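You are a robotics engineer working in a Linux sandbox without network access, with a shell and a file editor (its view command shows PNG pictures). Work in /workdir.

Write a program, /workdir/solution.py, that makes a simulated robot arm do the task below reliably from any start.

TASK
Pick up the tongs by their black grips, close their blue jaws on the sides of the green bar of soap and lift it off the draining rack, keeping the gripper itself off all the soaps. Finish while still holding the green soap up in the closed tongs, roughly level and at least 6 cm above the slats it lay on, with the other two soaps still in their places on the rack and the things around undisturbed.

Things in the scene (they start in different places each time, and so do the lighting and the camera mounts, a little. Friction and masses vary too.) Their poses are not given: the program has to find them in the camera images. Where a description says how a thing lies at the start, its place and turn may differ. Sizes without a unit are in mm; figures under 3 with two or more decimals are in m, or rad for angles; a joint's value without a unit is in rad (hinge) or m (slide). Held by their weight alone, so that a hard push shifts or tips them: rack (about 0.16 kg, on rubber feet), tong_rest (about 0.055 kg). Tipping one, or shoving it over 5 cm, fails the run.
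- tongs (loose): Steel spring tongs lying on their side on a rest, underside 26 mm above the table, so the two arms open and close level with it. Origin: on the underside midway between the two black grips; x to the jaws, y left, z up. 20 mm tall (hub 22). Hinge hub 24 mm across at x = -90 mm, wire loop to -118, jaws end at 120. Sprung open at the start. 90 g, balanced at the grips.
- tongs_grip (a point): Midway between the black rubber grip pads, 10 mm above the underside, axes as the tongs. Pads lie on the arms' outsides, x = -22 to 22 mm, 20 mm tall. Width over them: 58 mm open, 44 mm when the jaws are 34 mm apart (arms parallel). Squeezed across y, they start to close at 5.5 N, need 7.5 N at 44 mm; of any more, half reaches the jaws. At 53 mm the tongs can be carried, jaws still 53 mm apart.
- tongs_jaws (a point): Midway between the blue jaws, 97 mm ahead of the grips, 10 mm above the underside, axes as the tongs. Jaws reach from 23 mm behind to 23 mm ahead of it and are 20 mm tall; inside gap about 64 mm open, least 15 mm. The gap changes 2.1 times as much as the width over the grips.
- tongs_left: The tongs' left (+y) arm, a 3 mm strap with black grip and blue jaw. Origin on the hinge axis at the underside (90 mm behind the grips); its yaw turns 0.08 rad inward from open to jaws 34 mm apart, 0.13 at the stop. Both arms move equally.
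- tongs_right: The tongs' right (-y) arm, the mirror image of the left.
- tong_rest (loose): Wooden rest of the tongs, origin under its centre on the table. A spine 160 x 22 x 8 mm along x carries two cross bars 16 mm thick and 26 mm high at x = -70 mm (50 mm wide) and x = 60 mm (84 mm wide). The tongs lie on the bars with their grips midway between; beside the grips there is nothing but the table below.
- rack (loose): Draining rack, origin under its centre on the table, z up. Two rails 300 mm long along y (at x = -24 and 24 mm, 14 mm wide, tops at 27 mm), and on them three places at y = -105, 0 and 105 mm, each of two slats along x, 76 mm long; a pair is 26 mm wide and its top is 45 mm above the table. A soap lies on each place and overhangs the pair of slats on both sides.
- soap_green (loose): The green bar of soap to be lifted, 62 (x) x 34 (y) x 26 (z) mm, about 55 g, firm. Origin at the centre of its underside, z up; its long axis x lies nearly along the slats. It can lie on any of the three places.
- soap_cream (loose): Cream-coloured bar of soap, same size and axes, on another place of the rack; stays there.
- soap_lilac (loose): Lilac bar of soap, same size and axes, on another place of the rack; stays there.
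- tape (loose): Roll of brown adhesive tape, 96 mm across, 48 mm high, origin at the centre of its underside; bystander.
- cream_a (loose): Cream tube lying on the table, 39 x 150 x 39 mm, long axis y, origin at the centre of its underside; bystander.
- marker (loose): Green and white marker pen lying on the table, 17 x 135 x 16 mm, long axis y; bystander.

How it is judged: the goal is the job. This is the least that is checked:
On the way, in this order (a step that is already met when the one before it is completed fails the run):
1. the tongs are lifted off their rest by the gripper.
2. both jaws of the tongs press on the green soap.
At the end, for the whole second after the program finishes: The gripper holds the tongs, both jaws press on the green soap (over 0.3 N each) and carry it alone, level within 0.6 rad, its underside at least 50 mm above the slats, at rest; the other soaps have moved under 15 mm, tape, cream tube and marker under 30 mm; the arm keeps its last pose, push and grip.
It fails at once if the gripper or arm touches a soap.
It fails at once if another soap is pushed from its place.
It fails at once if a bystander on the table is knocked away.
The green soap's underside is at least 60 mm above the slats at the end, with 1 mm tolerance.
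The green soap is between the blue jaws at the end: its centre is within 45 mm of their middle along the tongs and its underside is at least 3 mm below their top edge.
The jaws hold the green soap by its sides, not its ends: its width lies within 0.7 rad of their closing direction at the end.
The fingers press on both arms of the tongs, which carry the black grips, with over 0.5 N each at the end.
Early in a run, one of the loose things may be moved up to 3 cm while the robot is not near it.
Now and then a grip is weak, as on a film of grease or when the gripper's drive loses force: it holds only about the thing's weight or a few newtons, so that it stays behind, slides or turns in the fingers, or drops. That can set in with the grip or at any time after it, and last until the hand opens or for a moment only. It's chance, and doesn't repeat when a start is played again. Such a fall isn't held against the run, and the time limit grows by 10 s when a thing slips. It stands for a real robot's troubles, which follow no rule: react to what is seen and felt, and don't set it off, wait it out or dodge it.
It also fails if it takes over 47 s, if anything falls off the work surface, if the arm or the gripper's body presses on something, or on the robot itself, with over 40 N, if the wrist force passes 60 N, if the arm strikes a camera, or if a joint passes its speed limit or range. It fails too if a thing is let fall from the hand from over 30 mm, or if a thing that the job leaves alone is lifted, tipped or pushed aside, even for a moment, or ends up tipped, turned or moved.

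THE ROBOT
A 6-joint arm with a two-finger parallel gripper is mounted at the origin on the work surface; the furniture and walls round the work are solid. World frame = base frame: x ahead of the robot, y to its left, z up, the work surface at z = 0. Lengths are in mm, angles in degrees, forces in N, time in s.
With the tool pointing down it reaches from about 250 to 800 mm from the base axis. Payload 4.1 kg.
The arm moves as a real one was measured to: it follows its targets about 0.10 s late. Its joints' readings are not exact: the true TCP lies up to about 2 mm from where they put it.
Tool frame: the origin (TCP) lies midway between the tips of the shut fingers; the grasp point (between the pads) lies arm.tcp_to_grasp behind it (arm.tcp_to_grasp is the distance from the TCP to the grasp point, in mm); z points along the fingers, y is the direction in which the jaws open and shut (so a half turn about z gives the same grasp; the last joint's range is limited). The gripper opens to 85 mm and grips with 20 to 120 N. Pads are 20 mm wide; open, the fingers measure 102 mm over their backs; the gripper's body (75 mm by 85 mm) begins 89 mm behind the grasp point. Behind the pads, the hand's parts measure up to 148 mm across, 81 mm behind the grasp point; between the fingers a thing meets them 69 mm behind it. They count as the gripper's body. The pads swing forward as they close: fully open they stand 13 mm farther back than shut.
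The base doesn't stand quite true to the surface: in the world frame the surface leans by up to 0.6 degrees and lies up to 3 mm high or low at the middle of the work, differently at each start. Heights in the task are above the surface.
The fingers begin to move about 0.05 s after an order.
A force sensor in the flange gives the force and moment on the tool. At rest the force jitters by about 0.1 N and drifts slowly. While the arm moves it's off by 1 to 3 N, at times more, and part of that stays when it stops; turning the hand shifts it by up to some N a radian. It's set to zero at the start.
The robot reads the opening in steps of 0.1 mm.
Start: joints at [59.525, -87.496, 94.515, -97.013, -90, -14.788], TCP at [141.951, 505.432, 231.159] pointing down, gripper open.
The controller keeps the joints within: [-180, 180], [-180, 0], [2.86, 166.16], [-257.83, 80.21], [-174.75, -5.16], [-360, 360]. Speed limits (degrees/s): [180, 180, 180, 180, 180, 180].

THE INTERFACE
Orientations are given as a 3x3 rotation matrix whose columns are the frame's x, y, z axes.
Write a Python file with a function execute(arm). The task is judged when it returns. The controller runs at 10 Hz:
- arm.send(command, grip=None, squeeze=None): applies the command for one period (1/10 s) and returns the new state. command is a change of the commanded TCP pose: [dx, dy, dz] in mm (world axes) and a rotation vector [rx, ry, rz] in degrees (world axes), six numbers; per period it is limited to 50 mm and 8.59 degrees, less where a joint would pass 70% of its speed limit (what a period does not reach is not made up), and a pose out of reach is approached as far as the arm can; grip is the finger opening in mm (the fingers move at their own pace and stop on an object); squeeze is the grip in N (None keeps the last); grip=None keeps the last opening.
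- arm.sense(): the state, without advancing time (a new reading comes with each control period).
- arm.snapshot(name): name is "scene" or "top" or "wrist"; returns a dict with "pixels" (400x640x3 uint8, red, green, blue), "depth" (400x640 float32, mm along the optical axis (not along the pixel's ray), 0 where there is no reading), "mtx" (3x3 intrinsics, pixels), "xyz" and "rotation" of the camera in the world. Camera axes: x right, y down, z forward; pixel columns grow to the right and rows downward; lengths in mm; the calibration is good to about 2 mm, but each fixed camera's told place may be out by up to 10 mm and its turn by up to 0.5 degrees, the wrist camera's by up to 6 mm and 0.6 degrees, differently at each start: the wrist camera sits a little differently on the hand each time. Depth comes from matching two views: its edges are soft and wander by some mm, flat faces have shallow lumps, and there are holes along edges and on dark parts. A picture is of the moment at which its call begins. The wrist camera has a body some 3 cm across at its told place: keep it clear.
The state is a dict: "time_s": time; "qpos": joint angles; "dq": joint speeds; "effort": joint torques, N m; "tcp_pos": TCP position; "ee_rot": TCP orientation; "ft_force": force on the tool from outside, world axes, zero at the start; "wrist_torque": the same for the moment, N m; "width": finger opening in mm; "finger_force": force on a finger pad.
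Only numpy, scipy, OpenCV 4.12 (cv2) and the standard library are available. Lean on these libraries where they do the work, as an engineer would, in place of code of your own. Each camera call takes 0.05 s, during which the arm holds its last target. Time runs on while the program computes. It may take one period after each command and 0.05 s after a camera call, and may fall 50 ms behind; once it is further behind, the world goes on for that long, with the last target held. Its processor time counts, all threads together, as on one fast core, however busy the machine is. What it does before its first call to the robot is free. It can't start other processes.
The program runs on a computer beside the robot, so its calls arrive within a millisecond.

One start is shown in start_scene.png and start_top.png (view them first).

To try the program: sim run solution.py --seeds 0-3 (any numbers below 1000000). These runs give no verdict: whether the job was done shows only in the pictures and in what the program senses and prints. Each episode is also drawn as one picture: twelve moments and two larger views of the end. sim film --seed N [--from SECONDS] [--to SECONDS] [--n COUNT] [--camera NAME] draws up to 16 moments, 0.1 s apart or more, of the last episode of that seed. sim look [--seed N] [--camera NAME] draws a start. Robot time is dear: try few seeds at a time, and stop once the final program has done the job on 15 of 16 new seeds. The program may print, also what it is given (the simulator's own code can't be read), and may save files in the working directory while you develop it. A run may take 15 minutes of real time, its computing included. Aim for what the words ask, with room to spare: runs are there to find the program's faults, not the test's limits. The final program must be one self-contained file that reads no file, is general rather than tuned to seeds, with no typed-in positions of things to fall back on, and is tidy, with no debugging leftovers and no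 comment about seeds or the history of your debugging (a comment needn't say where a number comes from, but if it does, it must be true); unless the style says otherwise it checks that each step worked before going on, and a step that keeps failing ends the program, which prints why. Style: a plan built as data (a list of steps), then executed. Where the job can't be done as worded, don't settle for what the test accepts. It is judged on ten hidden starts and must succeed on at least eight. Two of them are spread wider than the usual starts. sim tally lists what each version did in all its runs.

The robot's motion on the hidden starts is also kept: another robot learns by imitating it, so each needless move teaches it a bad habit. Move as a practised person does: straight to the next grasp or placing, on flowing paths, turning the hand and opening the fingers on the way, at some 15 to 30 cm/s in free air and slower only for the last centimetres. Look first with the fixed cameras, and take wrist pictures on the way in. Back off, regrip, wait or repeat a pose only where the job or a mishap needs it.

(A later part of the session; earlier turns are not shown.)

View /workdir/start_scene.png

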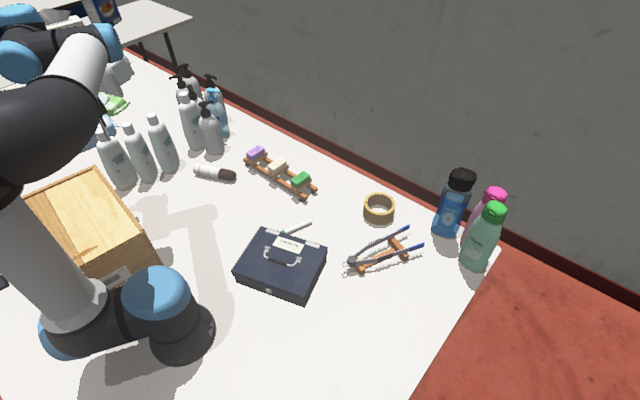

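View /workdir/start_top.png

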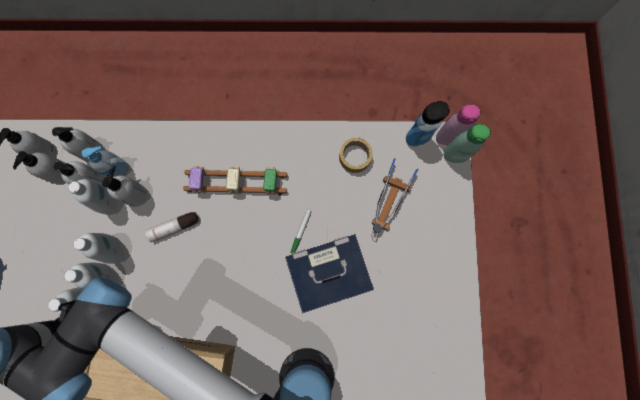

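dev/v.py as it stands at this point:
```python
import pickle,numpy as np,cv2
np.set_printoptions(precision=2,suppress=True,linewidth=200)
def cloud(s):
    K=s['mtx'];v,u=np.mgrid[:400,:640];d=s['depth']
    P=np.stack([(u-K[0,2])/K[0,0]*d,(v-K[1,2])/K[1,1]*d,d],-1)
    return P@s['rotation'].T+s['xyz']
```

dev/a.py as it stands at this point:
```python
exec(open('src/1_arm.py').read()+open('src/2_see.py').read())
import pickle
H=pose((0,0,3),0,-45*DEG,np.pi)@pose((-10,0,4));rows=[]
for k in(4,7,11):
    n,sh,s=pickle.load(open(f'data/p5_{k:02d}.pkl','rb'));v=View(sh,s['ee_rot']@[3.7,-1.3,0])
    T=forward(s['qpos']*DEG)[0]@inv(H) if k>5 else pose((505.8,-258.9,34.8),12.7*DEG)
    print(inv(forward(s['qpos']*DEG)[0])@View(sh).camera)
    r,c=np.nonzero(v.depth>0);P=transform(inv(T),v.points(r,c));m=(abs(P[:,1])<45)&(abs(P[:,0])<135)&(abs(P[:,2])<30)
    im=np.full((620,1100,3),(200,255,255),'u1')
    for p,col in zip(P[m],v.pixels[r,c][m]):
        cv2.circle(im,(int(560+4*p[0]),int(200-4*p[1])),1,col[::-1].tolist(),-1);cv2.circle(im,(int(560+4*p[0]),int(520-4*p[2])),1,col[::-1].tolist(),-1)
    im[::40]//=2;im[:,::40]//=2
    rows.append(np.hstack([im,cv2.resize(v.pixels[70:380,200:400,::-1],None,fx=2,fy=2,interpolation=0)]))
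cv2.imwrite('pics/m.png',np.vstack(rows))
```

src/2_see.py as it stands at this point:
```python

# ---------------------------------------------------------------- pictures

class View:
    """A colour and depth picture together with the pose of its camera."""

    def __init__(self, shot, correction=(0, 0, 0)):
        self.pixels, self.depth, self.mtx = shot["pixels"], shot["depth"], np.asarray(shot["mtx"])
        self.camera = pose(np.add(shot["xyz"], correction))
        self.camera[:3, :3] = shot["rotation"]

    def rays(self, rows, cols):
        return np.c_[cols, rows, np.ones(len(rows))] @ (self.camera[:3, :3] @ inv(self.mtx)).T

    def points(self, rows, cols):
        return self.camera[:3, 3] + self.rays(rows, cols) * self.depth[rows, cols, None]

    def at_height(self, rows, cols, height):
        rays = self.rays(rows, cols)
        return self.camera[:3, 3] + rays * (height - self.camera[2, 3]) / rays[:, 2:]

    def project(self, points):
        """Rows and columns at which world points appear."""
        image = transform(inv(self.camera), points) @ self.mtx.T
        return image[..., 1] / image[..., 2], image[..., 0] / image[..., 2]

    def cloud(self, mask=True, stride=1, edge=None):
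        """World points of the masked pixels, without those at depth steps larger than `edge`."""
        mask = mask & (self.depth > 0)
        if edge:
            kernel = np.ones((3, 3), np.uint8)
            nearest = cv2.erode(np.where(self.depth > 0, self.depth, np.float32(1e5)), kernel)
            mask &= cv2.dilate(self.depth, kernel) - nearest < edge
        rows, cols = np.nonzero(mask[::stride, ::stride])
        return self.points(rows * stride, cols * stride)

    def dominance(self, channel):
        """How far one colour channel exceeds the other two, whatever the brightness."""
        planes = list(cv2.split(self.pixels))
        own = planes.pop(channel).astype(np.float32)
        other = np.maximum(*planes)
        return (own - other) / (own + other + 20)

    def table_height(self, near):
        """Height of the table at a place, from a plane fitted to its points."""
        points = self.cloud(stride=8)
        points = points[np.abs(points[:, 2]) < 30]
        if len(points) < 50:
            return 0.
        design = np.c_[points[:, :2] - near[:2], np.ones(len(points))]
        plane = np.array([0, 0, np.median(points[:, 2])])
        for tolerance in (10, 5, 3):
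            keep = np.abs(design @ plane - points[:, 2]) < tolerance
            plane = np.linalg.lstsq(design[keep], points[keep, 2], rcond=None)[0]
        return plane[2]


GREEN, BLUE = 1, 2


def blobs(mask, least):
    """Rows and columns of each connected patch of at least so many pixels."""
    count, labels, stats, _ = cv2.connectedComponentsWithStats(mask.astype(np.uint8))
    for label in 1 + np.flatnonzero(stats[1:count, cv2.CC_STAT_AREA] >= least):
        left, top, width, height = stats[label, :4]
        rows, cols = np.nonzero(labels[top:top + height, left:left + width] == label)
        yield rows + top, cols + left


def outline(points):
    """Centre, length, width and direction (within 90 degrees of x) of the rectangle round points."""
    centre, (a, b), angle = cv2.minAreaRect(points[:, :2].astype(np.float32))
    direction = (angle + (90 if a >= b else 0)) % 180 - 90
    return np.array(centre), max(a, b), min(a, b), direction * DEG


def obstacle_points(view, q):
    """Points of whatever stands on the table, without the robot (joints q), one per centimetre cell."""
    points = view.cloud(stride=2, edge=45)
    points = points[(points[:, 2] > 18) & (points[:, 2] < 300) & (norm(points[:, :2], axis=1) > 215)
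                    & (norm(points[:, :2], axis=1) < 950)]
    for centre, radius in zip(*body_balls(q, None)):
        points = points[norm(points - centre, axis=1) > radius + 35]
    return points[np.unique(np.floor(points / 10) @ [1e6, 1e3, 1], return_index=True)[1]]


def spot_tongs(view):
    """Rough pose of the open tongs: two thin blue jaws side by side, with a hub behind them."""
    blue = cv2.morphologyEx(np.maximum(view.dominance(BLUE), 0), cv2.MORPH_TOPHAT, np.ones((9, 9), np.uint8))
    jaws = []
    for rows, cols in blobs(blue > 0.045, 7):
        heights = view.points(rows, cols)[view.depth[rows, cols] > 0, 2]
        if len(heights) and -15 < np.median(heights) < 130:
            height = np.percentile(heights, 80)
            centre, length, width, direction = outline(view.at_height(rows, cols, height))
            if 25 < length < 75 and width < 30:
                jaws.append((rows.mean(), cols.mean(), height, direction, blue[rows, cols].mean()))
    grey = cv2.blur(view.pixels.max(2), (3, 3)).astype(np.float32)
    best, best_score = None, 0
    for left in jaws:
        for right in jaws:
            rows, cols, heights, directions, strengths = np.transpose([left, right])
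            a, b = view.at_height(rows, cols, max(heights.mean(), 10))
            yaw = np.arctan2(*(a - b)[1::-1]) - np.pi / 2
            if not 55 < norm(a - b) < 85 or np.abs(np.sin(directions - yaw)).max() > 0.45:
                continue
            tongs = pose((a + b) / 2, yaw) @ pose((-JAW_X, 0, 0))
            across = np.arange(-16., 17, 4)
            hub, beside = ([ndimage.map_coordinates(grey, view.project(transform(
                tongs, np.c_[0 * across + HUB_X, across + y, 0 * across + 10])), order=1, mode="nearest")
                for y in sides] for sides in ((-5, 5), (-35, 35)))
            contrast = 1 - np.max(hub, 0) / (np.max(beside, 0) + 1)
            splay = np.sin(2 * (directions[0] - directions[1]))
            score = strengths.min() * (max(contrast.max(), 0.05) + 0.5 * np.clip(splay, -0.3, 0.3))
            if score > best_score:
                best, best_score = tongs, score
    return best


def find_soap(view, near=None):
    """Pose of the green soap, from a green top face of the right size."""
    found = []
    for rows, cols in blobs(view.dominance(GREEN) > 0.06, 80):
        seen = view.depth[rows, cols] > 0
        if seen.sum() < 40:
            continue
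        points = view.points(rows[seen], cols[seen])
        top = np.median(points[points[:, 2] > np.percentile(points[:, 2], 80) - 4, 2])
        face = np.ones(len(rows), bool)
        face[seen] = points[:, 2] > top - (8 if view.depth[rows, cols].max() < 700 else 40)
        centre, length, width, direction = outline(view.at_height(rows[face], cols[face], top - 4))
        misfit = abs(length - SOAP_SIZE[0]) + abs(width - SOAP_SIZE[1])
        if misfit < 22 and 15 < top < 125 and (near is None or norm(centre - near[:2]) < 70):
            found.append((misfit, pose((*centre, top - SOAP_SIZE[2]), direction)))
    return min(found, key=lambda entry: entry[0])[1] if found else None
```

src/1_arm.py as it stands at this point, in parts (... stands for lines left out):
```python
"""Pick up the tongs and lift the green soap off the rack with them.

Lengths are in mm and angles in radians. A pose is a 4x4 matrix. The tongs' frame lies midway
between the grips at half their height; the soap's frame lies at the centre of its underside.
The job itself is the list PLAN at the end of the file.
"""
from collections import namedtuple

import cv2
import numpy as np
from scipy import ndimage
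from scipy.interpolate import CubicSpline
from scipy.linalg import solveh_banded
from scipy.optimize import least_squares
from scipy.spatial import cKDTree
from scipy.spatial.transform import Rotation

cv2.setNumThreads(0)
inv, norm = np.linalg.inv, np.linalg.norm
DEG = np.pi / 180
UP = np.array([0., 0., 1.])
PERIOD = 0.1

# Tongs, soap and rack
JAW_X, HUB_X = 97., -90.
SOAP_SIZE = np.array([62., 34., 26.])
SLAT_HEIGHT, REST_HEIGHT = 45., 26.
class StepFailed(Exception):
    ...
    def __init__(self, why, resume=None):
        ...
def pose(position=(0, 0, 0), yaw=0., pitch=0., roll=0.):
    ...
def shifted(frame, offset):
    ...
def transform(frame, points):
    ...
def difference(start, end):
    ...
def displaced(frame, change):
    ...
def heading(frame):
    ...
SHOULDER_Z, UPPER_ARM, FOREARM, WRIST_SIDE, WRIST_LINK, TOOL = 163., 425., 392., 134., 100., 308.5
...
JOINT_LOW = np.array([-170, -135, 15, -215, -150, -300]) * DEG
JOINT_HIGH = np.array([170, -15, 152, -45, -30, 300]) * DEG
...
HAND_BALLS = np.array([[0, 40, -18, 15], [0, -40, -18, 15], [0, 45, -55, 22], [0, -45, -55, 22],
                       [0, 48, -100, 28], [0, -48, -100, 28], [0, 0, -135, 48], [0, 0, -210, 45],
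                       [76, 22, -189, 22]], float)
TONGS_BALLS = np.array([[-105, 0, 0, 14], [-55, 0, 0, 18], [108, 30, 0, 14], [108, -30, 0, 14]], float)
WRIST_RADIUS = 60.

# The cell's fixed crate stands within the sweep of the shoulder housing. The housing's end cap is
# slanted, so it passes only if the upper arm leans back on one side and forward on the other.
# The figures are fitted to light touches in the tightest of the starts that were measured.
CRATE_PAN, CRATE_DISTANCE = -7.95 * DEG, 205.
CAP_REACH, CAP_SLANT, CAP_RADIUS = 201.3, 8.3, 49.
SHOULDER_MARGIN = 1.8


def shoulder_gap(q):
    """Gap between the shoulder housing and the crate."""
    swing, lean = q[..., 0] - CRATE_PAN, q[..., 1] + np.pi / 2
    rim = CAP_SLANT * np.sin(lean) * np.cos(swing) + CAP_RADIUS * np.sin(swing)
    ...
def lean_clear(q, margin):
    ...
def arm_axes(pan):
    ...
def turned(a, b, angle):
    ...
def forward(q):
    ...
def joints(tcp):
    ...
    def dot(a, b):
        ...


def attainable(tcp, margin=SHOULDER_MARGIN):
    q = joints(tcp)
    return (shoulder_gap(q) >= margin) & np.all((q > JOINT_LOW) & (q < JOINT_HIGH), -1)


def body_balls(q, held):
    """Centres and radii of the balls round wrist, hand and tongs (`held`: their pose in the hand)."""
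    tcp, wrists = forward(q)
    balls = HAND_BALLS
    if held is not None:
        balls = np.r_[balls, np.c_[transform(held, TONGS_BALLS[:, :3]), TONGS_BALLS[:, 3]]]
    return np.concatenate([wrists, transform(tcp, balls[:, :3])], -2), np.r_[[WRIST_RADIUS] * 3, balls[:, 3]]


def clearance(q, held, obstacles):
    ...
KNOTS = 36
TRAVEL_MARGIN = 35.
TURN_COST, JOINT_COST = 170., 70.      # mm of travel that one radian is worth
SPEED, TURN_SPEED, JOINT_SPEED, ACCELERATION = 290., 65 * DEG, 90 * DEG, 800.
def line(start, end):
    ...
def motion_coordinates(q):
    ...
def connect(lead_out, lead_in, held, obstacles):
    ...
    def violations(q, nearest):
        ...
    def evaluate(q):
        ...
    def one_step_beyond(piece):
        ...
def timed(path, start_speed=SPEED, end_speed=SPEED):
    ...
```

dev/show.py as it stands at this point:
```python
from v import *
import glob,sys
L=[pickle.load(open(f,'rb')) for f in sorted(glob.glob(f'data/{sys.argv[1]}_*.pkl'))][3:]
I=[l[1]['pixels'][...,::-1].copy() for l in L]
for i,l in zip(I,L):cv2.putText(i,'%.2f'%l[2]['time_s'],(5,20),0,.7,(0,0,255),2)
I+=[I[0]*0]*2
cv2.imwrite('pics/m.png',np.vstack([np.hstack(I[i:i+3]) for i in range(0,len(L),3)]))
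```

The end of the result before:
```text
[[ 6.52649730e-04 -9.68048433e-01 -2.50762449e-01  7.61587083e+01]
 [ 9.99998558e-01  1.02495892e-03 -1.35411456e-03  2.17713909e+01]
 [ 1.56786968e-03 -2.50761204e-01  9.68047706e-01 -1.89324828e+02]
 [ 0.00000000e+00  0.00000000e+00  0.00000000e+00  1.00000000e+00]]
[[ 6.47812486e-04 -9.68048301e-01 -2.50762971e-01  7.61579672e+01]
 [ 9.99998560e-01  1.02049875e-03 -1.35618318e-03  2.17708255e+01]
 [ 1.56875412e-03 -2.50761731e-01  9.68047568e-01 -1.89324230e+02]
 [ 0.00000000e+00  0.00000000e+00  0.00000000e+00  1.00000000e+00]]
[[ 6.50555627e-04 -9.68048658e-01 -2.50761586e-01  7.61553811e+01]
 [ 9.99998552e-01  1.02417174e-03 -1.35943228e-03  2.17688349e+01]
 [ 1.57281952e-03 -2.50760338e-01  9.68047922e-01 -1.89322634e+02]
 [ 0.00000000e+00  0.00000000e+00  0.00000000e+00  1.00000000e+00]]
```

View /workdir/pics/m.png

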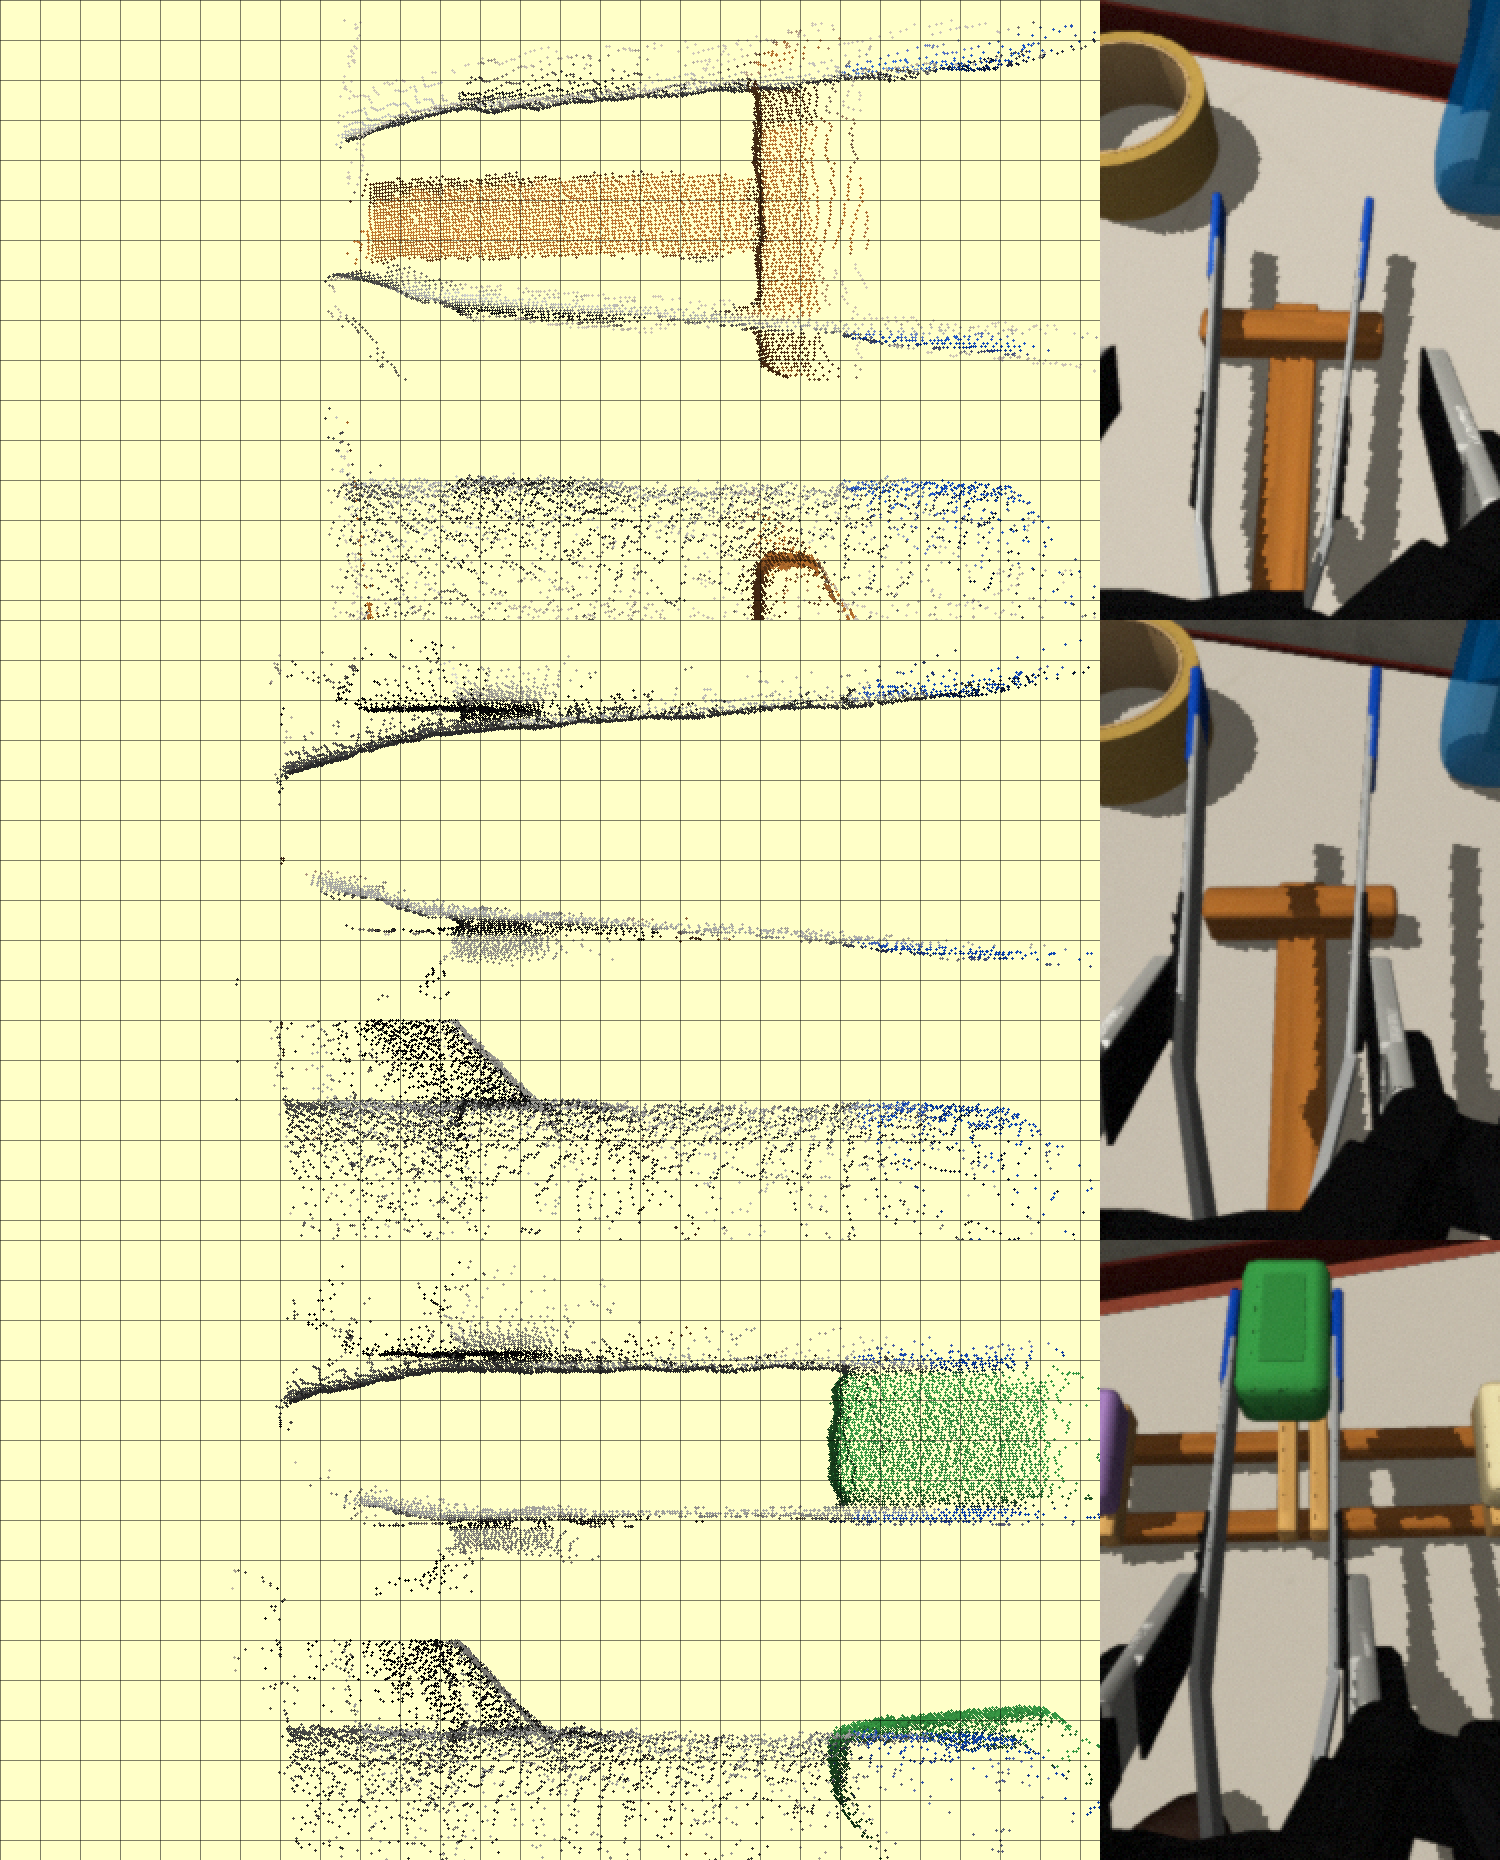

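```bash
cd /workdir; python3 - <<'E'
s=open('src/2_see.py').read()
s=s[:s.index('def find_soap')]+'''def camera_offset(view, tcp, width):
    """Correction to the wrist camera's place, in tool axes, from the outlines of the open, black pads."""
    share = np.linspace(0.1, 0.9, 8)[:, None]
    tip = -pad_setback(width)
    edges = [((-10, tip), (10, tip), (0, 1.3)), ((10, tip), (10, tip - 35), (1.3, 0)),
             ((-10, tip), (-10, tip - 35), (-1.3, 0))]
    samples = np.array([np.insert(a + share * np.subtract(b, a) + sign * np.array(outward), 1, y, axis=1)
                        for sign in (1, -1) for y in (-width / 2, width / 2) for a, b, outward in edges])
    brightness = np.log(view.pixels.mean(2, dtype=np.float32) + 25)
    grid = np.mgrid[-3:4, -3:4, -3:4].reshape(3, -1).T
    best = np.zeros(3)
    for step, blur in ((2.5, 2.5), (1., 1.2), (0.3, 0.8)):
        offsets = best + step * grid
        seen = ndimage.map_coordinates(cv2.GaussianBlur(brightness, (0, 0), blur), view.project(
            transform(tcp, samples.reshape(-1, 3) - offsets[:, None])), order=1)
        outside, inside = np.split(seen, 2, axis=1)
        best = offsets[np.argmax((outside - inside).sum(1))]
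    return best


def jaw_frame(view, guess, blue):
    """A frame midway between the tops of the two blue jaws, turned about as the guess is."""
    expected, jaws = transform(guess, [JAW_X, 0, 10])[0], []
    for rows, cols in blobs(cv2.morphologyEx(blue.astype(np.uint8), cv2.MORPH_CLOSE, np.ones((5, 5))), 25):
        seen = view.depth[rows, cols] > 0
        if not 15 < seen.sum() < 3500:
            continue
        rows, cols = rows[seen], cols[seen]
        points = view.camera[:3, 3] + view.rays(rows, cols) * view.nearest[rows, cols, None]
        centre = np.median(points, 0)
        if norm(centre - expected) < 130 and np.median(norm(points - centre, axis=1)) < 22:
            jaws.append(centre)
    pairs = [(a, b) for a in jaws for b in jaws
             if 25 < norm(a - b) < 88 and (a - b) @ guess[:3, 1] > 0.8 * norm(a - b)]
    if not pairs:
        return None, 0
    left, right = min(pairs, key=lambda pair: norm(np.mean(pair, 0) - expected))
    frame = pose((left + right) / 2)
    frame[:3, :3] = Rotation.align_vectors(left - right, guess[:3, 1])[0].as_matrix() @ guess[:3, :3]
    return frame, norm(left - right)


def fit_tongs(view, guess):
    """Pose of the tongs in a wrist picture, from the top edges of their arms and where the blue begins."""
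    blue = view.dominance(BLUE) > 0.1
    frame, spread = jaw_frame(view, guess, blue)
    if frame is None:
        return None

    def arm_y(x):
        return 18.5 + (spread / 2 - 20) * (x - HUB_X) / (JAW_X - HUB_X)

    stations = np.arange(-24., 105, 8)
    edge = np.concatenate([np.c_[stations - JAW_X, side * arm_y(stations), 0 * stations] for side in (1, -1)])
    yaws, pitches = np.mgrid[-18:18.1:1.5, -75:76:3].reshape(2, -1) * DEG
    candidates = frame @ pose(yaw=yaws, pitch=pitches)
    agreement = np.exp(-(view.depth_error(transform(candidates, edge)) / 5) ** 2).sum(1)
    tongs = candidates[np.argmax(agreement)] @ pose((-JAW_X, 0, -10))

    region = np.zeros(view.depth.shape, np.uint8)
    corners = transform(tongs, [[-40, 45, 10], [135, 55, 10], [135, -55, 10], [-40, -45, 10]])
    cv2.fillConvexPoly(region, np.int32(np.clip(view.project(corners)[::-1], -2000, 2000)).T, 1)
    cloud, blue_cloud = view.cloud(region > 0), view.cloud(blue & (region > 0))
    for reach in (8, 5):
        local, lines = transform(inv(tongs), cloud), []
        for side in (1, -1):
            arm = local[(np.abs(local[:, 1] - side * arm_y(local[:, 0])) < reach) & (np.abs(local[:, 2] - 10) < reach)]
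            slices = [arm[np.abs(arm[:, 0] - x) < 4] for x in stations]
            crest = np.array([np.median(part[part[:, 2] > np.percentile(part[:, 2], 90) - 1.5], 0)
                              for part in slices if len(part) > 5])
            if len(crest) < 9:
                return None
            lines.append([siegelslopes(crest[:, k], crest[:, 0]) for k in (1, 2)])
        (yaw, y), (rise, z) = np.mean(lines, 0)
        across, up = np.subtract(*lines) @ [60, 1]
        tongs = tongs @ pose((0, y, z), yaw, -rise, np.arctan2(up, across)) @ pose((0, 0, -10))
        tops = transform(inv(tongs), blue_cloud)
        tops = tops[np.abs(tops[:, 2] - 8) < 6]
        if len(tops) < 15:
            return None
        tongs = tongs @ pose((np.percentile(tops[:, 0], 2) - (JAW_X - 22), 0, 0))
    return tongs


def find_soap(view, near=None):
    """Pose of the green soap lying flat: a rounded box fitted to a green outline."""
    rounding = 5.
    corners = (np.mgrid[-1:2:2, -1:2:2, -1:2:2].reshape(3, -1).T * (SOAP_SIZE / 2 - rounding)
               + UP * SOAP_SIZE[2] / 2)
    angles = np.arange(0, 360, 10) * DEG
    directions = np.array([np.cos(angles), np.sin(angles)])
    green, best, least = view.dominance(GREEN), None, 2.
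    for rows, cols in blobs(green > 0.05, 80):
        strong = green[rows, cols] > 0.4 * np.median(green[rows, cols])
        rows, cols = rows[strong], cols[strong]
        seen = view.depth[rows, cols] > 0
        if not 40 < seen.sum() < 15000:
            continue
        points = view.points(rows[seen], cols[seen])
        face = points[points[:, 2] > np.percentile(points[:, 2], 80) - 4]
        top = np.median(face[:, 2])
        centre, length, _, direction = outline(points[points[:, 2] > top - 12])
        if not (18 < top < 100 and 40 < length < 90) or (near is not None and norm(centre - near[:2, 3]) > 70):
            continue
        extents = np.c_[rows, cols] @ directions
        outermost = np.c_[rows, cols][extents.argmax(0)]
        whole = np.all((outermost > 0) & (outermost < np.subtract(green.shape, 1)), 1)
        extent, scale = extents.max(0), np.median(view.depth[rows[seen], cols[seen]]) / view.mtx[0, 0]

        def placed(p):
            return pose((p[0], p[1], top - SOAP_SIZE[2]), p[2] * DEG)

        def misfit(p):
            model = np.transpose(view.project(transform(placed(p), corners))) @ directions
            return ((model.max(0) - extent) * scale + rounding)[whole]

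        fit = least_squares(misfit, [*centre, direction / DEG], max_nfev=12)
        error = np.sqrt(np.mean(fit.fun ** 2)) / max(1, scale / 1.5)
        if error < least:
            best, least = placed(fit.x), error
    return best

'''
s=s.replace('''    def cloud(self''','''    @cached_property
    def nearest(self):
        """Least depth round each pixel, which is the true one on thin parts."""
        return cv2.erode(np.where(self.depth > 0, self.depth, np.float32(1e5)), np.ones((3, 5), np.uint8))

    def depth_error(self, points):
        rows, cols = self.project(points)
        seen = ndimage.map_coordinates(self.nearest, [rows, cols], order=0, cval=1e5)
        return seen - (points - self.camera[:3, 3]) @ self.camera[:3, 2]

    def cloud(self''')
s=s.replace('''            kernel = np.ones((3, 3), np.uint8)
            nearest = cv2.erode(np.where(self.depth > 0, self.depth, np.float32(1e5)), kernel)
            mask &= cv2.dilate(self.depth, kernel) - nearest < edge
''','''            mask &= self.depth - self.nearest < edge
''').replace('edge=45','edge=30')
open('src/2_see.py','w').write(s)
s=open('src/1_arm.py').read()
s=s.replace("namedtuple\n","namedtuple\nfrom functools import cached_property\n",1).replace("import Rotation\n","import Rotation\nfrom scipy.stats import siegelslopes\n")
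s=s.replace('''def body_balls''','''def pad_setback(width):
    """How far the fingertips stand behind the TCP at an opening."""
    return 57 - np.sqrt(57 ** 2 - (width / 2 - 6.4) ** 2)


def body_balls''').replace("SHOULDER_MARGIN = 1.8","SHOULDER_MARGIN = 1.6")
open('src/1_arm.py','w').write(s)
E
cat > dev/a.py <<'E'
exec(open('src/1_arm.py').read()+open('src/2_see.py').read().replace("        if error < least","        print('     err %.2f mean %.2f'%(error,fit.fun.mean()))\n        if error < least"))
import pickle,glob,time
np.set_printoptions(precision=1,suppress=True,linewidth=200)
def f(T):return None if T is None else np.r_[T[:3,3],Rotation.from_matrix(T[:3,:3]).as_euler('ZYX',degrees=True)]
for fn in sorted(glob.glob('data/start_*.pkl')):
    d=pickle.load(open(fn,'rb'));T=forward(d['s']['qpos']*DEG)[0];t0=time.process_time()
    o=camera_offset(View(d['wrist']),T,85.4);t1=time.process_time()-t0
    P=transform(inv(T),View(d['wrist'],T[:3,:3]@o).cloud());P=P[(P[:,2]<-20)&(P[:,2]>-50)&(abs(P[:,0])<7)&(abs(P[:,1])<48)]
    W=View(d['wrist'],T[:3,:3]@o).cloud();W=W[abs(W[:,2]-168)<12]
    print(fn,o,round(t1,3),np.array([np.median(P[P[:,1]*s>0,1]) for s in(1,-1)]),'crate %.1f'%np.median(W[:,2]),f(find_soap(View(d['top']))),f(find_soap(View(d['scene']))))
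    if '36488' in fn:O=o
H=pose((0,0,3),0,-45*DEG,np.pi)@pose((-10,0,4))
for k in range(4,12):
    n,sh,s=pickle.load(open(f'data/p5_{k:02d}.pkl','rb'));v=View(sh,s['ee_rot']@O)
    T=forward(s['qpos']*DEG)[0]@inv(H) if k>5 else pose((505.8,-258.9,34.8),12.7*DEG)
    for g in (pose(),pose((20,-20,5),.2,.5)):
        t0=time.process_time();r=fit_tongs(v,T@g);t1=time.process_time()
        print(k,None if r is None else f(inv(T)@r),round(t1-t0,3))
    print('   soap',f(find_soap(v)),round(time.process_time()-t1,3),v.table_height(T[:3,3]))
E
OMP_NUM_THREADS=1 python3 dev/a.py
```

```text
     err 1.57 mean 2.92
     err 1.48 mean 2.84
data/start_28073.pkl [-6.5 -1.8  0.1] 0.016 [ 42.3 -42.5] crate 170.1 [575.   68.8  47.4 -10.3   0.    0. ] [579.   73.5  41.2  -3.9   0.    0. ]
     err 1.33 mean 2.51
     err 1.50 mean 3.09
data/start_36488.pkl [ 1.7 -1.5  1.7] 0.013 [ 42.1 -43. ] crate 168.0 [586.6 203.9  53.9 -12.7   0.    0. ] [575.  214.4  45.6 -10.1   0.    0. ]
     err 1.28 mean 2.40
     err 1.35 mean 2.67
data/start_40105.pkl [-2.5 -0.7  6.4] 0.012 [ 42.5 -43.5] crate 158.3 [663.8 -28.1  50.7  -0.8   0.    0. ] [663.  -17.3  43.6   3.3   0.    0. ]
     err 1.53 mean 2.80
     err 1.57 mean 2.94
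data/start_43157.pkl [-1.8  0.7  5.4] 0.013 [ 42.  -43.3] crate 168.6 [503.8  66.3  50.3  -3.8   0.    0. ] [497.8  68.4  45.5   0.9   0.    0. ]
     err 1.71 mean 3.18
     err 1.24 mean 2.53
data/start_43637.pkl [-1.8 -2.2  7.5] 0.013 [ 42.4 -42.9] crate 172.7 [557.3 202.5  50.4  -5.9   0.    0. ] [561.2 212.2  53.1  -0.1   0.    0. ]
     err 1.26 mean 2.25
     err 1.38 mean 2.69
data/start_54537.pkl [ 1.3 -2.2  5.6] 0.013 [ 42.7 -43.1] crate 170.6 [524.2  80.   47.1 -10.3   0.    0. ] [515.3  79.5  54.5  -9.2   0.    0. ]
     err 1.40 mean 2.57
     err 1.81 mean 3.89
data/start_60016.pkl [-2.9 -0.7 -1.1] 0.011 [ 42.4 -43.2] crate 171.0 [573.8 279.1  38.9 -12.7   0.    0. ] [570.4 281.   49.   -7.6   0.    0. ]
     err 1.61 mean 2.92
     err 1.38 mean 2.84
data/start_60267.pkl [0.6 3.5 4.2] 0.013 [ 42.6 -43.2] crate 169.2 [586.5 269.7  45.    9.2   0.    0. ] [600.  262.2  42.2  15.3   0.    0. ]
4 [-2.7 -1.  -4.3  0.2  0.1  0.6] 0.019
4 [-2.8 -0.9 -4.2  0.   0.1  0.6] 0.017
   soap None 0.002 -3.8093153571951155
5 [-1.8 -0.6 -4.1  0.1  0.   0. ] 0.018
5 [-1.8 -0.6 -4.   0.   0.1 -0.1] 0.019
   soap None 0.002 -4.121147048836488
6 None 0.018
6 None 0.017
   soap None 0.003 -4.293966504773172
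7 None 0.017
7 None 0.016
   soap None 0.002 -4.0219105600237715
8 None 0.017
8 None 0.017
     err 1.67 mean 1.62
   soap [578.3 201.   45.9 -12.4   0.    0. ] 0.006 0.6913953644476859
9 None 0.017
9 None 0.016
     err 1.56 mean 1.52
   soap [578.6 201.8  45.6 -12.9   0.    0. ] 0.007 0.21353407818211598
10 [-84.7   2.5  -3.6  -1.3   1.5   1.5] 0.018
10 [-84.8   2.3  -2.4  -1.3   2.2   0.3] 0.017
     err 1.50 mean 1.46
   soap [578.9 201.8  45.6 -11.5   0.    0. ] 0.006 0.20531722692252746
11 [-93.5   0.1   0.2  -0.2   3.6  -2.3] 0.019
11 [-88.3   0.3  -1.2  -0.4   2.8  -3. ] 0.018
   soap None 0.003 0.6751914140397636
```

```bash
cd /workdir; python3 - <<'E'
s=open('src/2_see.py').read()
s=s.replace("tops = tops[np.abs(tops[:, 2] - 8) < 6]","tops = tops[(np.abs(tops[:, 2] - 8) < 6) & (np.abs(tops[:, 0] - JAW_X) < 45)]")
s=s.replace("rounding = 5.","rounding = 7.").replace("extents.max(0), np","extents.max(0) + 0.6, np")
open('src/2_see.py','w').write(s)
E
OMP_NUM_THREADS=1 python3 dev/a.py | tail -42
```

```text
     err 0.30 mean 0.36
     err 0.40 mean 0.30
data/start_43157.pkl [-1.8  0.7  5.4] 0.013 [ 42.  -43.3] crate 168.6 [503.9  66.3  50.3  -4.    0.    0. ] [497.6  68.2  45.5  -3.8   0.    0. ]
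     err 0.46 mean 0.61
     err 0.35 mean -0.33
data/start_43637.pkl [-1.8 -2.2  7.5] 0.013 [ 42.4 -42.9] crate 172.7 [557.3 202.5  50.4  -4.9   0.    0. ] [561.  212.1  53.1  -4.4   0.    0. ]
     err 0.42 mean -0.24
     err 0.29 mean -0.04
data/start_54537.pkl [ 1.3 -2.2  5.6] 0.014 [ 42.7 -43.1] crate 170.6 [524.3  80.1  47.1  -9.    0.    0. ] [515.2  79.3  54.5 -13.4   0.    0. ]
     err 0.20 mean -0.01
     err 0.54 mean 0.98
data/start_60016.pkl [-2.9 -0.7 -1.1] 0.013 [ 42.4 -43.2] crate 171.0 [573.8 279.1  38.9 -13.5   0.    0. ] [570.2 280.9  49.  -13.1   0.    0. ]
     err 0.39 mean 0.35
     err 0.22 mean 0.06
data/start_60267.pkl [0.6 3.5 4.2] 0.013 [ 42.6 -43.2] crate 169.2 [586.5 269.7  45.    8.5   0.    0. ] [599.8 262.   42.2  10.2   0.    0. ]
4 [-2.7 -1.  -4.3  0.2  0.1  0.6] 0.023
4 [-2.8 -0.9 -4.2  0.   0.1  0.6] 0.02
   soap None 0.003 -3.8093153571951155
5 [-1.8 -0.6 -4.1  0.1  0.   0. ] 0.021
5 [-1.8 -0.6 -4.   0.   0.1 -0.1] 0.021
   soap None 0.002 -4.121147048836488
6 [-1.4  0.2 -3.9  0.   0.8  0.5] 0.022
6 [-1.4  0.1 -3.9  0.   0.8  0.5] 0.021
   soap None 0.004 -4.293966504773172
7 [-0.6 -0.1 -3.9 -0.   0.7  0.1] 0.02
7 [-0.6 -0.  -3.7 -0.1  0.8  0.1] 0.02
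   soap None 0.003 -4.0219105600237715
8 [-0.9 -0.2 -4.1  0.3  0.8 -0.1] 0.021
8 [-0.9 -0.2 -4.1  0.3  0.8 -0.1] 0.021
     err 0.31 mean 0.21
   soap [578.2 201.1  45.9 -12.6   0.    0. ] 0.007 0.6913953644476859
9 [-2.  -0.5 -4.1  0.5  0.6  0.1] 0.02
9 [-2.  -0.5 -4.1  0.5  0.6  0.1] 0.019
     err 0.32 mean 0.15
   soap [578.4 201.9  45.6 -12.9   0.    0. ] 0.007 0.21353407818211598
10 [-1.3  0.2 -5.7 -0.2  0.6  0. ] 0.02
10 [-1.2  0.4 -5.7 -0.5  0.6  0.1] 0.021
     err 0.35 mean 0.09
   soap [578.7 201.9  45.6 -11.3   0.    0. ] 0.008 0.20531722692252746
11 [-2.1 -0.4 -6.1 -0.2 -0.  -3.2] 0.02
11 [-2.2 -0.2 -5.9 -0.2  0.5 -2.5] 0.018
   soap None 0.003 0.6751914140397636
```

```bash
cd /workdir; cat > src/3_job.py <<'E'

# ---------------------------------------------------------------- grasps

OPEN_WIDTH, CARRY_WIDTH, PINCH_FORCE = 80., 54.5, 40.
APPROACH = 55.        # straight stretch before a grasp
ENTRY = 28.           # within this distance of a grasp the fingers or jaws are beside the thing
LIFT = 90.
SLANTS = np.array([20, 32, 45]) * DEG

# `setting` holds the angles that were chosen, `back` the direction from which the hand comes.
Grasp = namedtuple("Grasp", "cost tcp back setting")


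def hand_on_tongs(slant, depth=14.):
    """TCP in the tongs' frame, the hand slanting back over the hub.

    The pads' leading corners, which bear on the splayed grips, lie at the point of balance;
    their lowest corners lie `depth` below the middle of the grips.
    """
    corner = np.stack(np.broadcast_arrays(1., 0., 20 * np.sin(slant) - depth), -1)
    return pose(corner, 0, -slant, np.pi) @ pose((-10, 0, pad_setback(CARRY_WIDTH)))


def angle_grid(*ranges):
    return np.stack(np.meshgrid(*ranges), -1).reshape(-1, len(ranges))


def cheapest(tcp, back, settings, cost, held, obstacles, previous):
    """The best of some grasps that the arm can enter and lift from; it keeps close to a previous choice."""
    if previous is not None:
        cost = 0.1 * cost + np.sum(((settings - previous.setting) / (5 * DEG)) ** 2, 1)
    index = np.arange(len(tcp))
    for offset in (0 * back, APPROACH * back, LIFT * UP + 0 * back):
        index = index[attainable(shifted(tcp[index], offset[index]))]
    index = index[np.argsort(cost[index])]
    index = np.r_[index[:30], index[30::7]]
    if not len(index):
        return None
    room = clearance(joints(tcp[index]), held, obstacles)
    total = np.where(room > -8, cost[index] + (np.maximum(12 - room, 0) / 5) ** 2, np.inf)
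    best = index[np.argmin(total)]
    return Grasp(total.min(), tcp[best], back[best], settings[best]) if total.min() < np.inf else None


def tongs_grasp(tongs, slants, depth, obstacles, previous=None):
    """Fingers on the grips: square to them, or a little askew if the crate bars that."""
    settings = angle_grid(np.arange(-14, 15, 2) * DEG, slants, np.arange(-8, 9, 2) * DEG)
    yaw, slant, roll = settings.T
    frames = tongs @ pose(yaw=yaw, roll=roll)
    cost = (yaw / (3 * DEG)) ** 2 + (roll / (2 * DEG)) ** 2
    tcp = frames @ hand_on_tongs(slant, depth - 25 * np.abs(roll))
    return cheapest(tcp, frames[:, :3, 2], settings, cost, None, obstacles, previous)


def soap_grasp(soap, held, obstacles, previous=None):
    """Jaws on the soap's sides, as square and level as the crate and the things around allow."""
    settings = angle_grid(np.arange(-8, 9) * DEG, np.array([3, 12, 22, 34]) * DEG, np.arange(-24, 25, 1.5) * DEG)
    yaw, pitch, roll = settings.T
    span = SOAP_SIZE[1] / np.cos(yaw) / np.cos(roll) + 46 * np.abs(np.tan(yaw)) + 14 * np.abs(np.tan(roll))
    settings = settings[span < 48]
    yaw, pitch, roll = settings.T
    height = 14.5 + 10 * pitch + 6 * np.abs(roll)
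    frames = soap @ pose(height[:, None] * UP, yaw, pitch, roll) @ pose((-JAW_X, 0, 0))
    cost = (yaw / (5 * DEG)) ** 2 + (pitch / (14 * DEG)) ** 2 + (roll / (10 * DEG)) ** 2
    return cheapest(frames @ inv(held), frames[:, :3, 2], settings, cost, held, obstacles, previous)


def clear_of_crate(tcp):
    """The pose, with the hand tilted about the TCP as far as the shoulder needs."""
    for _ in range(5):
        gap = shoulder_gap(joints(tcp))
        lack = SHOULDER_MARGIN - 0.3 - gap
        if lack < 0.02:
            return tcp
        slope = (shoulder_gap(joints(np.array([displaced(tcp, d) for d in 1e-4 * np.eye(6)[3:]]))) - gap) / 1e-4
        if not np.all(np.isfinite(slope)):
            break
        tcp = displaced(tcp, np.r_[0, 0, 0, slope * lack / (slope @ slope)])
    raise StepFailed("the arm cannot take that pose")


# ---------------------------------------------------------------- the robot and what it knows

class Job:
    def __init__(self, arm):
        self.arm = arm
        self.state = arm.sense()
        self.target = self.tcp
        self.camera_offset = np.zeros(3)
        self.scenery = np.empty((0, 3))
        self.tongs = self.soap = self.held = self.grasp = None

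    @property
    def q(self):
        return np.asarray(self.state["qpos"]) * DEG

    @property
    def tcp(self):
        return forward(self.q)[0]

    def look(self, camera):
        self.state = self.arm.sense()
        shot = self.arm.snapshot(camera)
        if camera != "wrist":
            view = View(shot)
            view.camera[2, 3] -= view.table_height(np.array([500., 0.]))
            return view
        view = View(shot)
        view.tcp = view.camera @ inv(self.camera_in_hand)
        view.camera = shifted(view.camera, view.tcp[:3, :3] @ self.camera_offset)
        return view

    def obstacles(self, without_soap=False):
        """The scenery without the tongs where they lay."""
        keep = np.any(np.abs(transform(inv(self.tongs), self.scenery)) > [140, 60, 45], 1)
        if without_soap:
            keep &= np.any(np.abs(transform(inv(self.soap), self.scenery)[:, :2]) > [55, 45], 1)
        return cKDTree(self.scenery[keep])

    def send(self, target=None, **gripper):
        target = self.target if target is None else clear_of_crate(target)
        change = difference(self.target, target)
        self.state = self.arm.send(np.r_[change[:3], change[3:] / DEG], **gripper)
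        self.target = target

    def follow(self, poses, looks=(), watch=None, **gripper):
        """Run through timed poses.

        `looks` are (distance still to go, function) pairs. A function may return a better end
        pose; the path is bent towards it, and does not pass ENTRY before that is done.
        """
        strides = norm(np.diff(poses[:, :3, 3], axis=0), axis=1)
        to_go = np.r_[np.cumsum(strides[::-1])[::-1], 0]
        looks = sorted(looks, key=lambda look: -look[0])
        offset, wanted, index, free_force = np.zeros(6), np.zeros(6), -1, self.state["ft_force"]
        while True:
            rest = wanted - offset
            size = norm(rest[:3]) + 100 * norm(rest[3:])
            if index == len(poses) - 1 and size < 0.01:
                return
            steps_left = np.count_nonzero(to_go[index + 1:] > ENTRY)
            steps_needed = int(np.ceil(size / 9))
            offset = offset + rest / max(min(steps_left, 4), steps_needed, 1)
            if size < 2 or steps_needed <= steps_left + 1:
                index = min(index + 1, len(poses) - 1)
            self.send(displaced(poses[index], offset), **gripper)
            if watch:
                watch()
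            if to_go[index] > APPROACH:
                free_force = self.state["ft_force"]
            elif norm(np.subtract(self.state["ft_force"], free_force)) > 14:
                raise StepFailed("ran into something")
            due = [look for look in looks if look[0] >= to_go[index]]
            looks = looks[len(due):]
            goal = due[-1][1]() if due else None
            if goal is not None:
                wanted = difference(poses[-1], goal)

    def path_to(self, grasp, rise):
        """Timed poses: up by `rise`, across, and straight into a grasp."""
        lead_out = line(self.target, shifted(self.target, rise * UP)) if rise else joints(self.target)[None]
        lead_in = line(shifted(grasp.tcp, APPROACH * grasp.back), grasp.tcp)
        return timed(connect(lead_out, lead_in, self.held, self.obstacles()), 70 if rise else SPEED, 40)

    def feel_tongs(self):
        if self.state["finger_force"] < 0.5:
            raise StepFailed("the tongs have left the fingers")

    def see_tongs_in_hand(self, view):
        tongs = fit_tongs(view, view.tcp @ self.held)
        if tongs is None:
            raise StepFailed("the tongs are not to be seen in the hand")
        self.held = inv(view.tcp) @ tongs


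# ---------------------------------------------------------------- steps

def survey(job):
    shot = job.arm.snapshot("wrist")
    job.camera_in_hand = inv(job.tcp) @ View(shot).camera
    job.camera_offset = camera_offset(View(shot), job.tcp, job.state["width"])
    views = [job.look("top"), job.look("scene")]
    job.scenery = np.concatenate([obstacle_points(view, job.q) for view in views])
    job.tongs, job.soap = spot_tongs(views[0]), find_soap(views[0])
    job.tongs[2, 3] = 36


def reach_tongs(job):
    around_tongs, around_soap, options = job.obstacles(), job.obstacles(True), []
    for slant in SLANTS:
        grasp = tongs_grasp(job.tongs, [slant], 14, around_tongs)
        pinch = soap_grasp(job.soap, inv(hand_on_tongs(slant)), around_soap)
        if grasp and pinch:
            options.append((grasp.cost + pinch.cost + 1.5 * slant, grasp))
    job.grasp = min(options, key=lambda option: option[0])[1]

    def aim():
        tongs = fit_tongs(job.look("wrist"), job.tongs)
        if tongs is None:
            return None
        job.tongs = pose(tongs[:3, 3], heading(tongs))
        job.grasp = tongs_grasp(job.tongs, job.grasp.setting[1:2], 14, around_tongs, job.grasp)
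        return job.grasp.tcp

    job.follow(job.path_to(job.grasp, 0), [(125, aim), (60, aim)], grip=OPEN_WIDTH)


def grip_tongs(job):
    for _ in range(4):
        job.send(grip=CARRY_WIDTH, squeeze=PINCH_FORCE)
    job.held = inv(job.target) @ job.tongs


def carry(job):
    around_soap = job.obstacles(True)
    job.grasp = soap_grasp(job.soap, job.held, around_soap)

    def aim():
        view = job.look("wrist")
        job.see_tongs_in_hand(view)
        soap = find_soap(view, job.soap)
        if soap is None:
            return None
        job.soap = soap
        job.grasp = soap_grasp(job.soap, job.held, around_soap, job.grasp)
        return job.grasp.tcp

    job.follow(job.path_to(job.grasp, 35), [(125, aim), (55, aim)])


def pinch(job):
    job.send()
    for width in (50, 46, 42, 30, 30):
        job.send(grip=width)


def lift(job):
    job.follow(timed(line(job.target, shifted(job.target, LIFT * UP)), 50))
    job.send()
    job.see_tongs_in_hand(job.look("wrist"))


def execute(arm):
    job = Job(arm)
    for step in (survey, reach_tongs, grip_tongs, carry, pinch, lift):
        step(job)
E
cat > dev/wrap.py <<'E'

import pickle as _pk, traceback as _tb
np.set_printoptions(precision=1,suppress=True,linewidth=200)
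_LOG=[];_SN=[];_A=[None]
def _f(T):return None if T is None else np.r_[T[:3,3],Rotation.from_matrix(T[:3,:3]).as_euler('ZYX',degrees=True)]
def _say(*a): _LOG.append((_A[0].sense()['time_s'],'#')+a)
def _wrap(name,fmt):
    o=globals()[name]
    def w(*a,**k):
        r=o(*a,**k);_say(name,fmt(r,a));return r
    globals()[name]=w
_wrap('fit_tongs',lambda r,a:(_f(r),None if r is None else _f(inv(r)@a[0].tcp@pose(roll=np.pi))))
_wrap('find_soap',lambda r,a:_f(r));_wrap('spot_tongs',lambda r,a:_f(r));_wrap('camera_offset',lambda r,a:r)
for _n in('tongs_grasp','soap_grasp'):_wrap(_n,lambda r,a:r and (round(float(r.cost),1),r.setting/DEG))
_print=print
def print(*a): _say('PRINT',*a);_print('%.1f'%_A[0].sense()['time_s'],*a)
class _P:
    def __init__(s,a):s.a=a;s.tcp_to_grasp=a.tcp_to_grasp;s.sense=a.sense
    def send(s,c,**k):
        if 'FAULT' in globals():k=FAULT(s.a.sense(),k)
        st=s.a.send(c,**k);_LOG.append((st['time_s'],st['tcp_pos'],st['qpos'],st['ft_force'],'w',round(st['width'],1),'f',round(st['finger_force'],1),'gap',round(float(shoulder_gap(st['qpos']*DEG)),1),'v',int(norm(c[:3])*10),int(norm(c[3:])*10)));return st
    def snapshot(s,n):
        st=s.a.sense();r=s.a.snapshot(n);_SN.append((n,r,st));return r
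_ex=execute
def execute(arm):
    _A[0]=arm
    try:_ex(_P(arm))
    except Exception:_print(_tb.format_exc()[-700:])
    finally:
        k=int(abs([x for x in _SN if x[0]=='top'][0][1]['xyz'][0])*1000)%100000
        open(f'/workdir/data/log_{k}.txt','w').write('\n'.join('%.2f '%l[0]+' '.join(map(str,l[1:])).replace('array','') for l in _LOG)+'\n')
        _pk.dump(_SN,open(f'/workdir/data/sn_{k}.pkl','wb'))
        S=[l for l in _LOG if len(l)==13];G=[l[3] for l in _LOG if len(l)==4 and l[2]=='soap_grasp'];T=[l[3] for l in _LOG if len(l)==4 and l[2]=='fit_tongs']
        _print('log',k,'mingap',min(l[9] for l in S),'end w,f',S[-1][5],S[-1][7],'pinch',G[-1],'hand',T[-1][1])
E
cat > dev/go.sh <<'E'
#!/bin/bash
cd /workdir; cat src/1_arm.py src/2_see.py src/3_job.py > solution.py; cat solution.py dev/wrap.py $2 > dev/run.py
sim run dev/run.py --seeds $1 | grep -v 'printed:' | sed 's/(forces smoothed.*limit)//'
E
cat > dev/show.py <<'E'
from v import *
import sys
L=[l for k in sys.argv[1:] for l in pickle.load(open(f'data/sn_{k}.pkl','rb'))[3:]][:24]
I=[l[1]['pixels'][...,::-1].copy() for l in L]
for i,l in zip(I,L):cv2.putText(i,'%.2f'%l[2]['time_s'],(5,25),0,.9,(0,0,255),2)
I+=[I[0]*0]*4
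cv2.imwrite('pics/m.png',cv2.resize(np.vstack([np.hstack(I[i:i+4]) for i in range(0,len(L),4)]),None,fx=.7,fy=.7,interpolation=cv2.INTER_AREA))
E
chmod +x dev/go.sh; bash dev/go.sh 0-5; grep '#' data/log_60267.txt
```

```text
seed 0: ran (11.86 s, 0.06 s of it while the program computed)
  peaks : {'wrist_N': 4.8, 'joint_speed': 0.36}
    log 54537 mingap 1.4 end w,f 42.1 41.3 pinch (0.0, array([0. , 3. , 1.5])) hand [ -9.3  -0.8 -12.2   0.5 -21.3  -1. ]
seed 1: ran (11.93 s, 0.13 s of it while the program computed)
  peaks : {'wrist_N': 4.82, 'joint_speed': 0.49}
    log 60267 mingap 1.4 end w,f 42.1 41.1 pinch (0.2, array([-4.,  3., -9.])) hand [ -8.9   0.4 -11.7  -0.4 -20.4   2.1]
seed 2: ran (12.02 s, 0.12 s of it while the program computed)
  peaks : {'wrist_N': 5.0, 'joint_speed': 0.47}
    log 36488 mingap 1.4 end w,f 41.9 41.5 pinch (0.0, array([0., 3., 0.])) hand [ -6.7  -0.4 -10.    0.7 -33.2  -0.7]
seed 3: ran (10.27 s, 0.07 s of it while the program computed)
  peaks : {'wrist_N': 6.32, 'joint_speed': 0.48}
    log 40105 mingap 1.4 end w,f 42.2 41.1 pinch (0.3, array([ -2.,  12., -15.])) hand [ -7.9  -0.2 -10.4  -0.4 -20.5   3. ]
seed 4: ran (12.35 s, 0.05 s of it while the program computed)
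  peaks : {'wrist_N': 5.39, 'joint_speed': 0.38}
    log 60016 mingap 1.3 end w,f 42.1 41.2 pinch (0.0, array([0., 3., 0.])) hand [ -8.3  -0.9 -12.7   1.1 -21.9  -0.6]
seed 5: ran (11.25 s, 0.15 s of it while the program computed)
  peaks : {'wrist_N': 6.49, 'joint_speed': 0.47}
    log 28073 mingap 1.3 end w,f 41.9 41.3 pinch (0.0, array([0., 3., 0.])) hand [ -8.1  -0.1 -11.8   0.9 -20.6   0.1]
seed 0 drawn, picture: /workdir/pics/film_22_0.png
seed 1 drawn, picture: /workdir/pics/film_22_1.png
seed 2 drawn, picture: /workdir/pics/film_22_2.png
seed 3 drawn, picture: /workdir/pics/film_22_3.png
seed 4 drawn, picture: /workdir/pics/film_22_4.png
seed 5 drawn, picture: /workdir/pics/film_22_5.png
6 run
0.05 # camera_offset [0.6 3.5 4.2]
0.15 # spot_tongs [ 510.  -180.2   14.5  -16.2    0.     0. ]
0.15 # find_soap [586.2 269.4  43.8   8.5   0.    0. ]
0.15 # tongs_grasp (0.0, ([ 0., 20.,  0.]))
0.15 # soap_grasp (0.4, ([-1.,  3., -6.]))
0.15 # tongs_grasp (0.0, ([ 0., 32.,  0.]))
0.15 # soap_grasp (0.2, ([ 0. ,  3. , -4.5]))
0.15 # tongs_grasp (0.0, ([ 0., 45.,  0.]))
0.15 # soap_grasp (0.2, ([-1.,  3., -3.]))
3.27 # fit_tongs (([ 512.5, -187. ,   33.7,  -16.5,    0.4,   -0. ]), ([-27.2,  71.4,  48.4,  13. ,  13.5,   9.1]))
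3.27 # tongs_grasp (0.0, ([ 0., 20.,  0.]))
3.92 # fit_tongs (([ 512.7, -188.5,   32.9,  -16.5,    0.7,   -0.2]), ([ -9.3,   5.2,  46.2,   0.5, -18.9,   0.5]))
3.92 # tongs_grasp (0.0, ([ 0., 20.,  0.]))
5.03 # soap_grasp (0.4, ([-1.,  3., -6.]))
8.03 # fit_tongs (([447.5, 221.3, 178. ,   5.8,  -2. ,  -6.2]), ([ -7.3,  -0.4, -14.2,   0.4, -21.2,  -0.3]))
8.03 # find_soap [594.3 259.8  41.5  11.1   0.    0. ]
8.03 # soap_grasp (0.6, ([-3.,  3., -9.]))
8.38 # fit_tongs (([492.3, 254.6, 129.9,   7.6,   2.6,  -7.6]), ([ -7.8,  -0.4, -14. ,   0.2, -20.8,   0. ]))
8.38 # find_soap [594.5 259.3  42.   11.5   0.    0. ]
8.38 # soap_grasp (0.2, ([-4.,  3., -9.]))
10.63 # fit_tongs (([499.4, 246.1, 150.3,   7.4,   2.5, -11. ]), ([ -8.9,   0.4, -11.7,  -0.4, -20.4,   2.1]))
```

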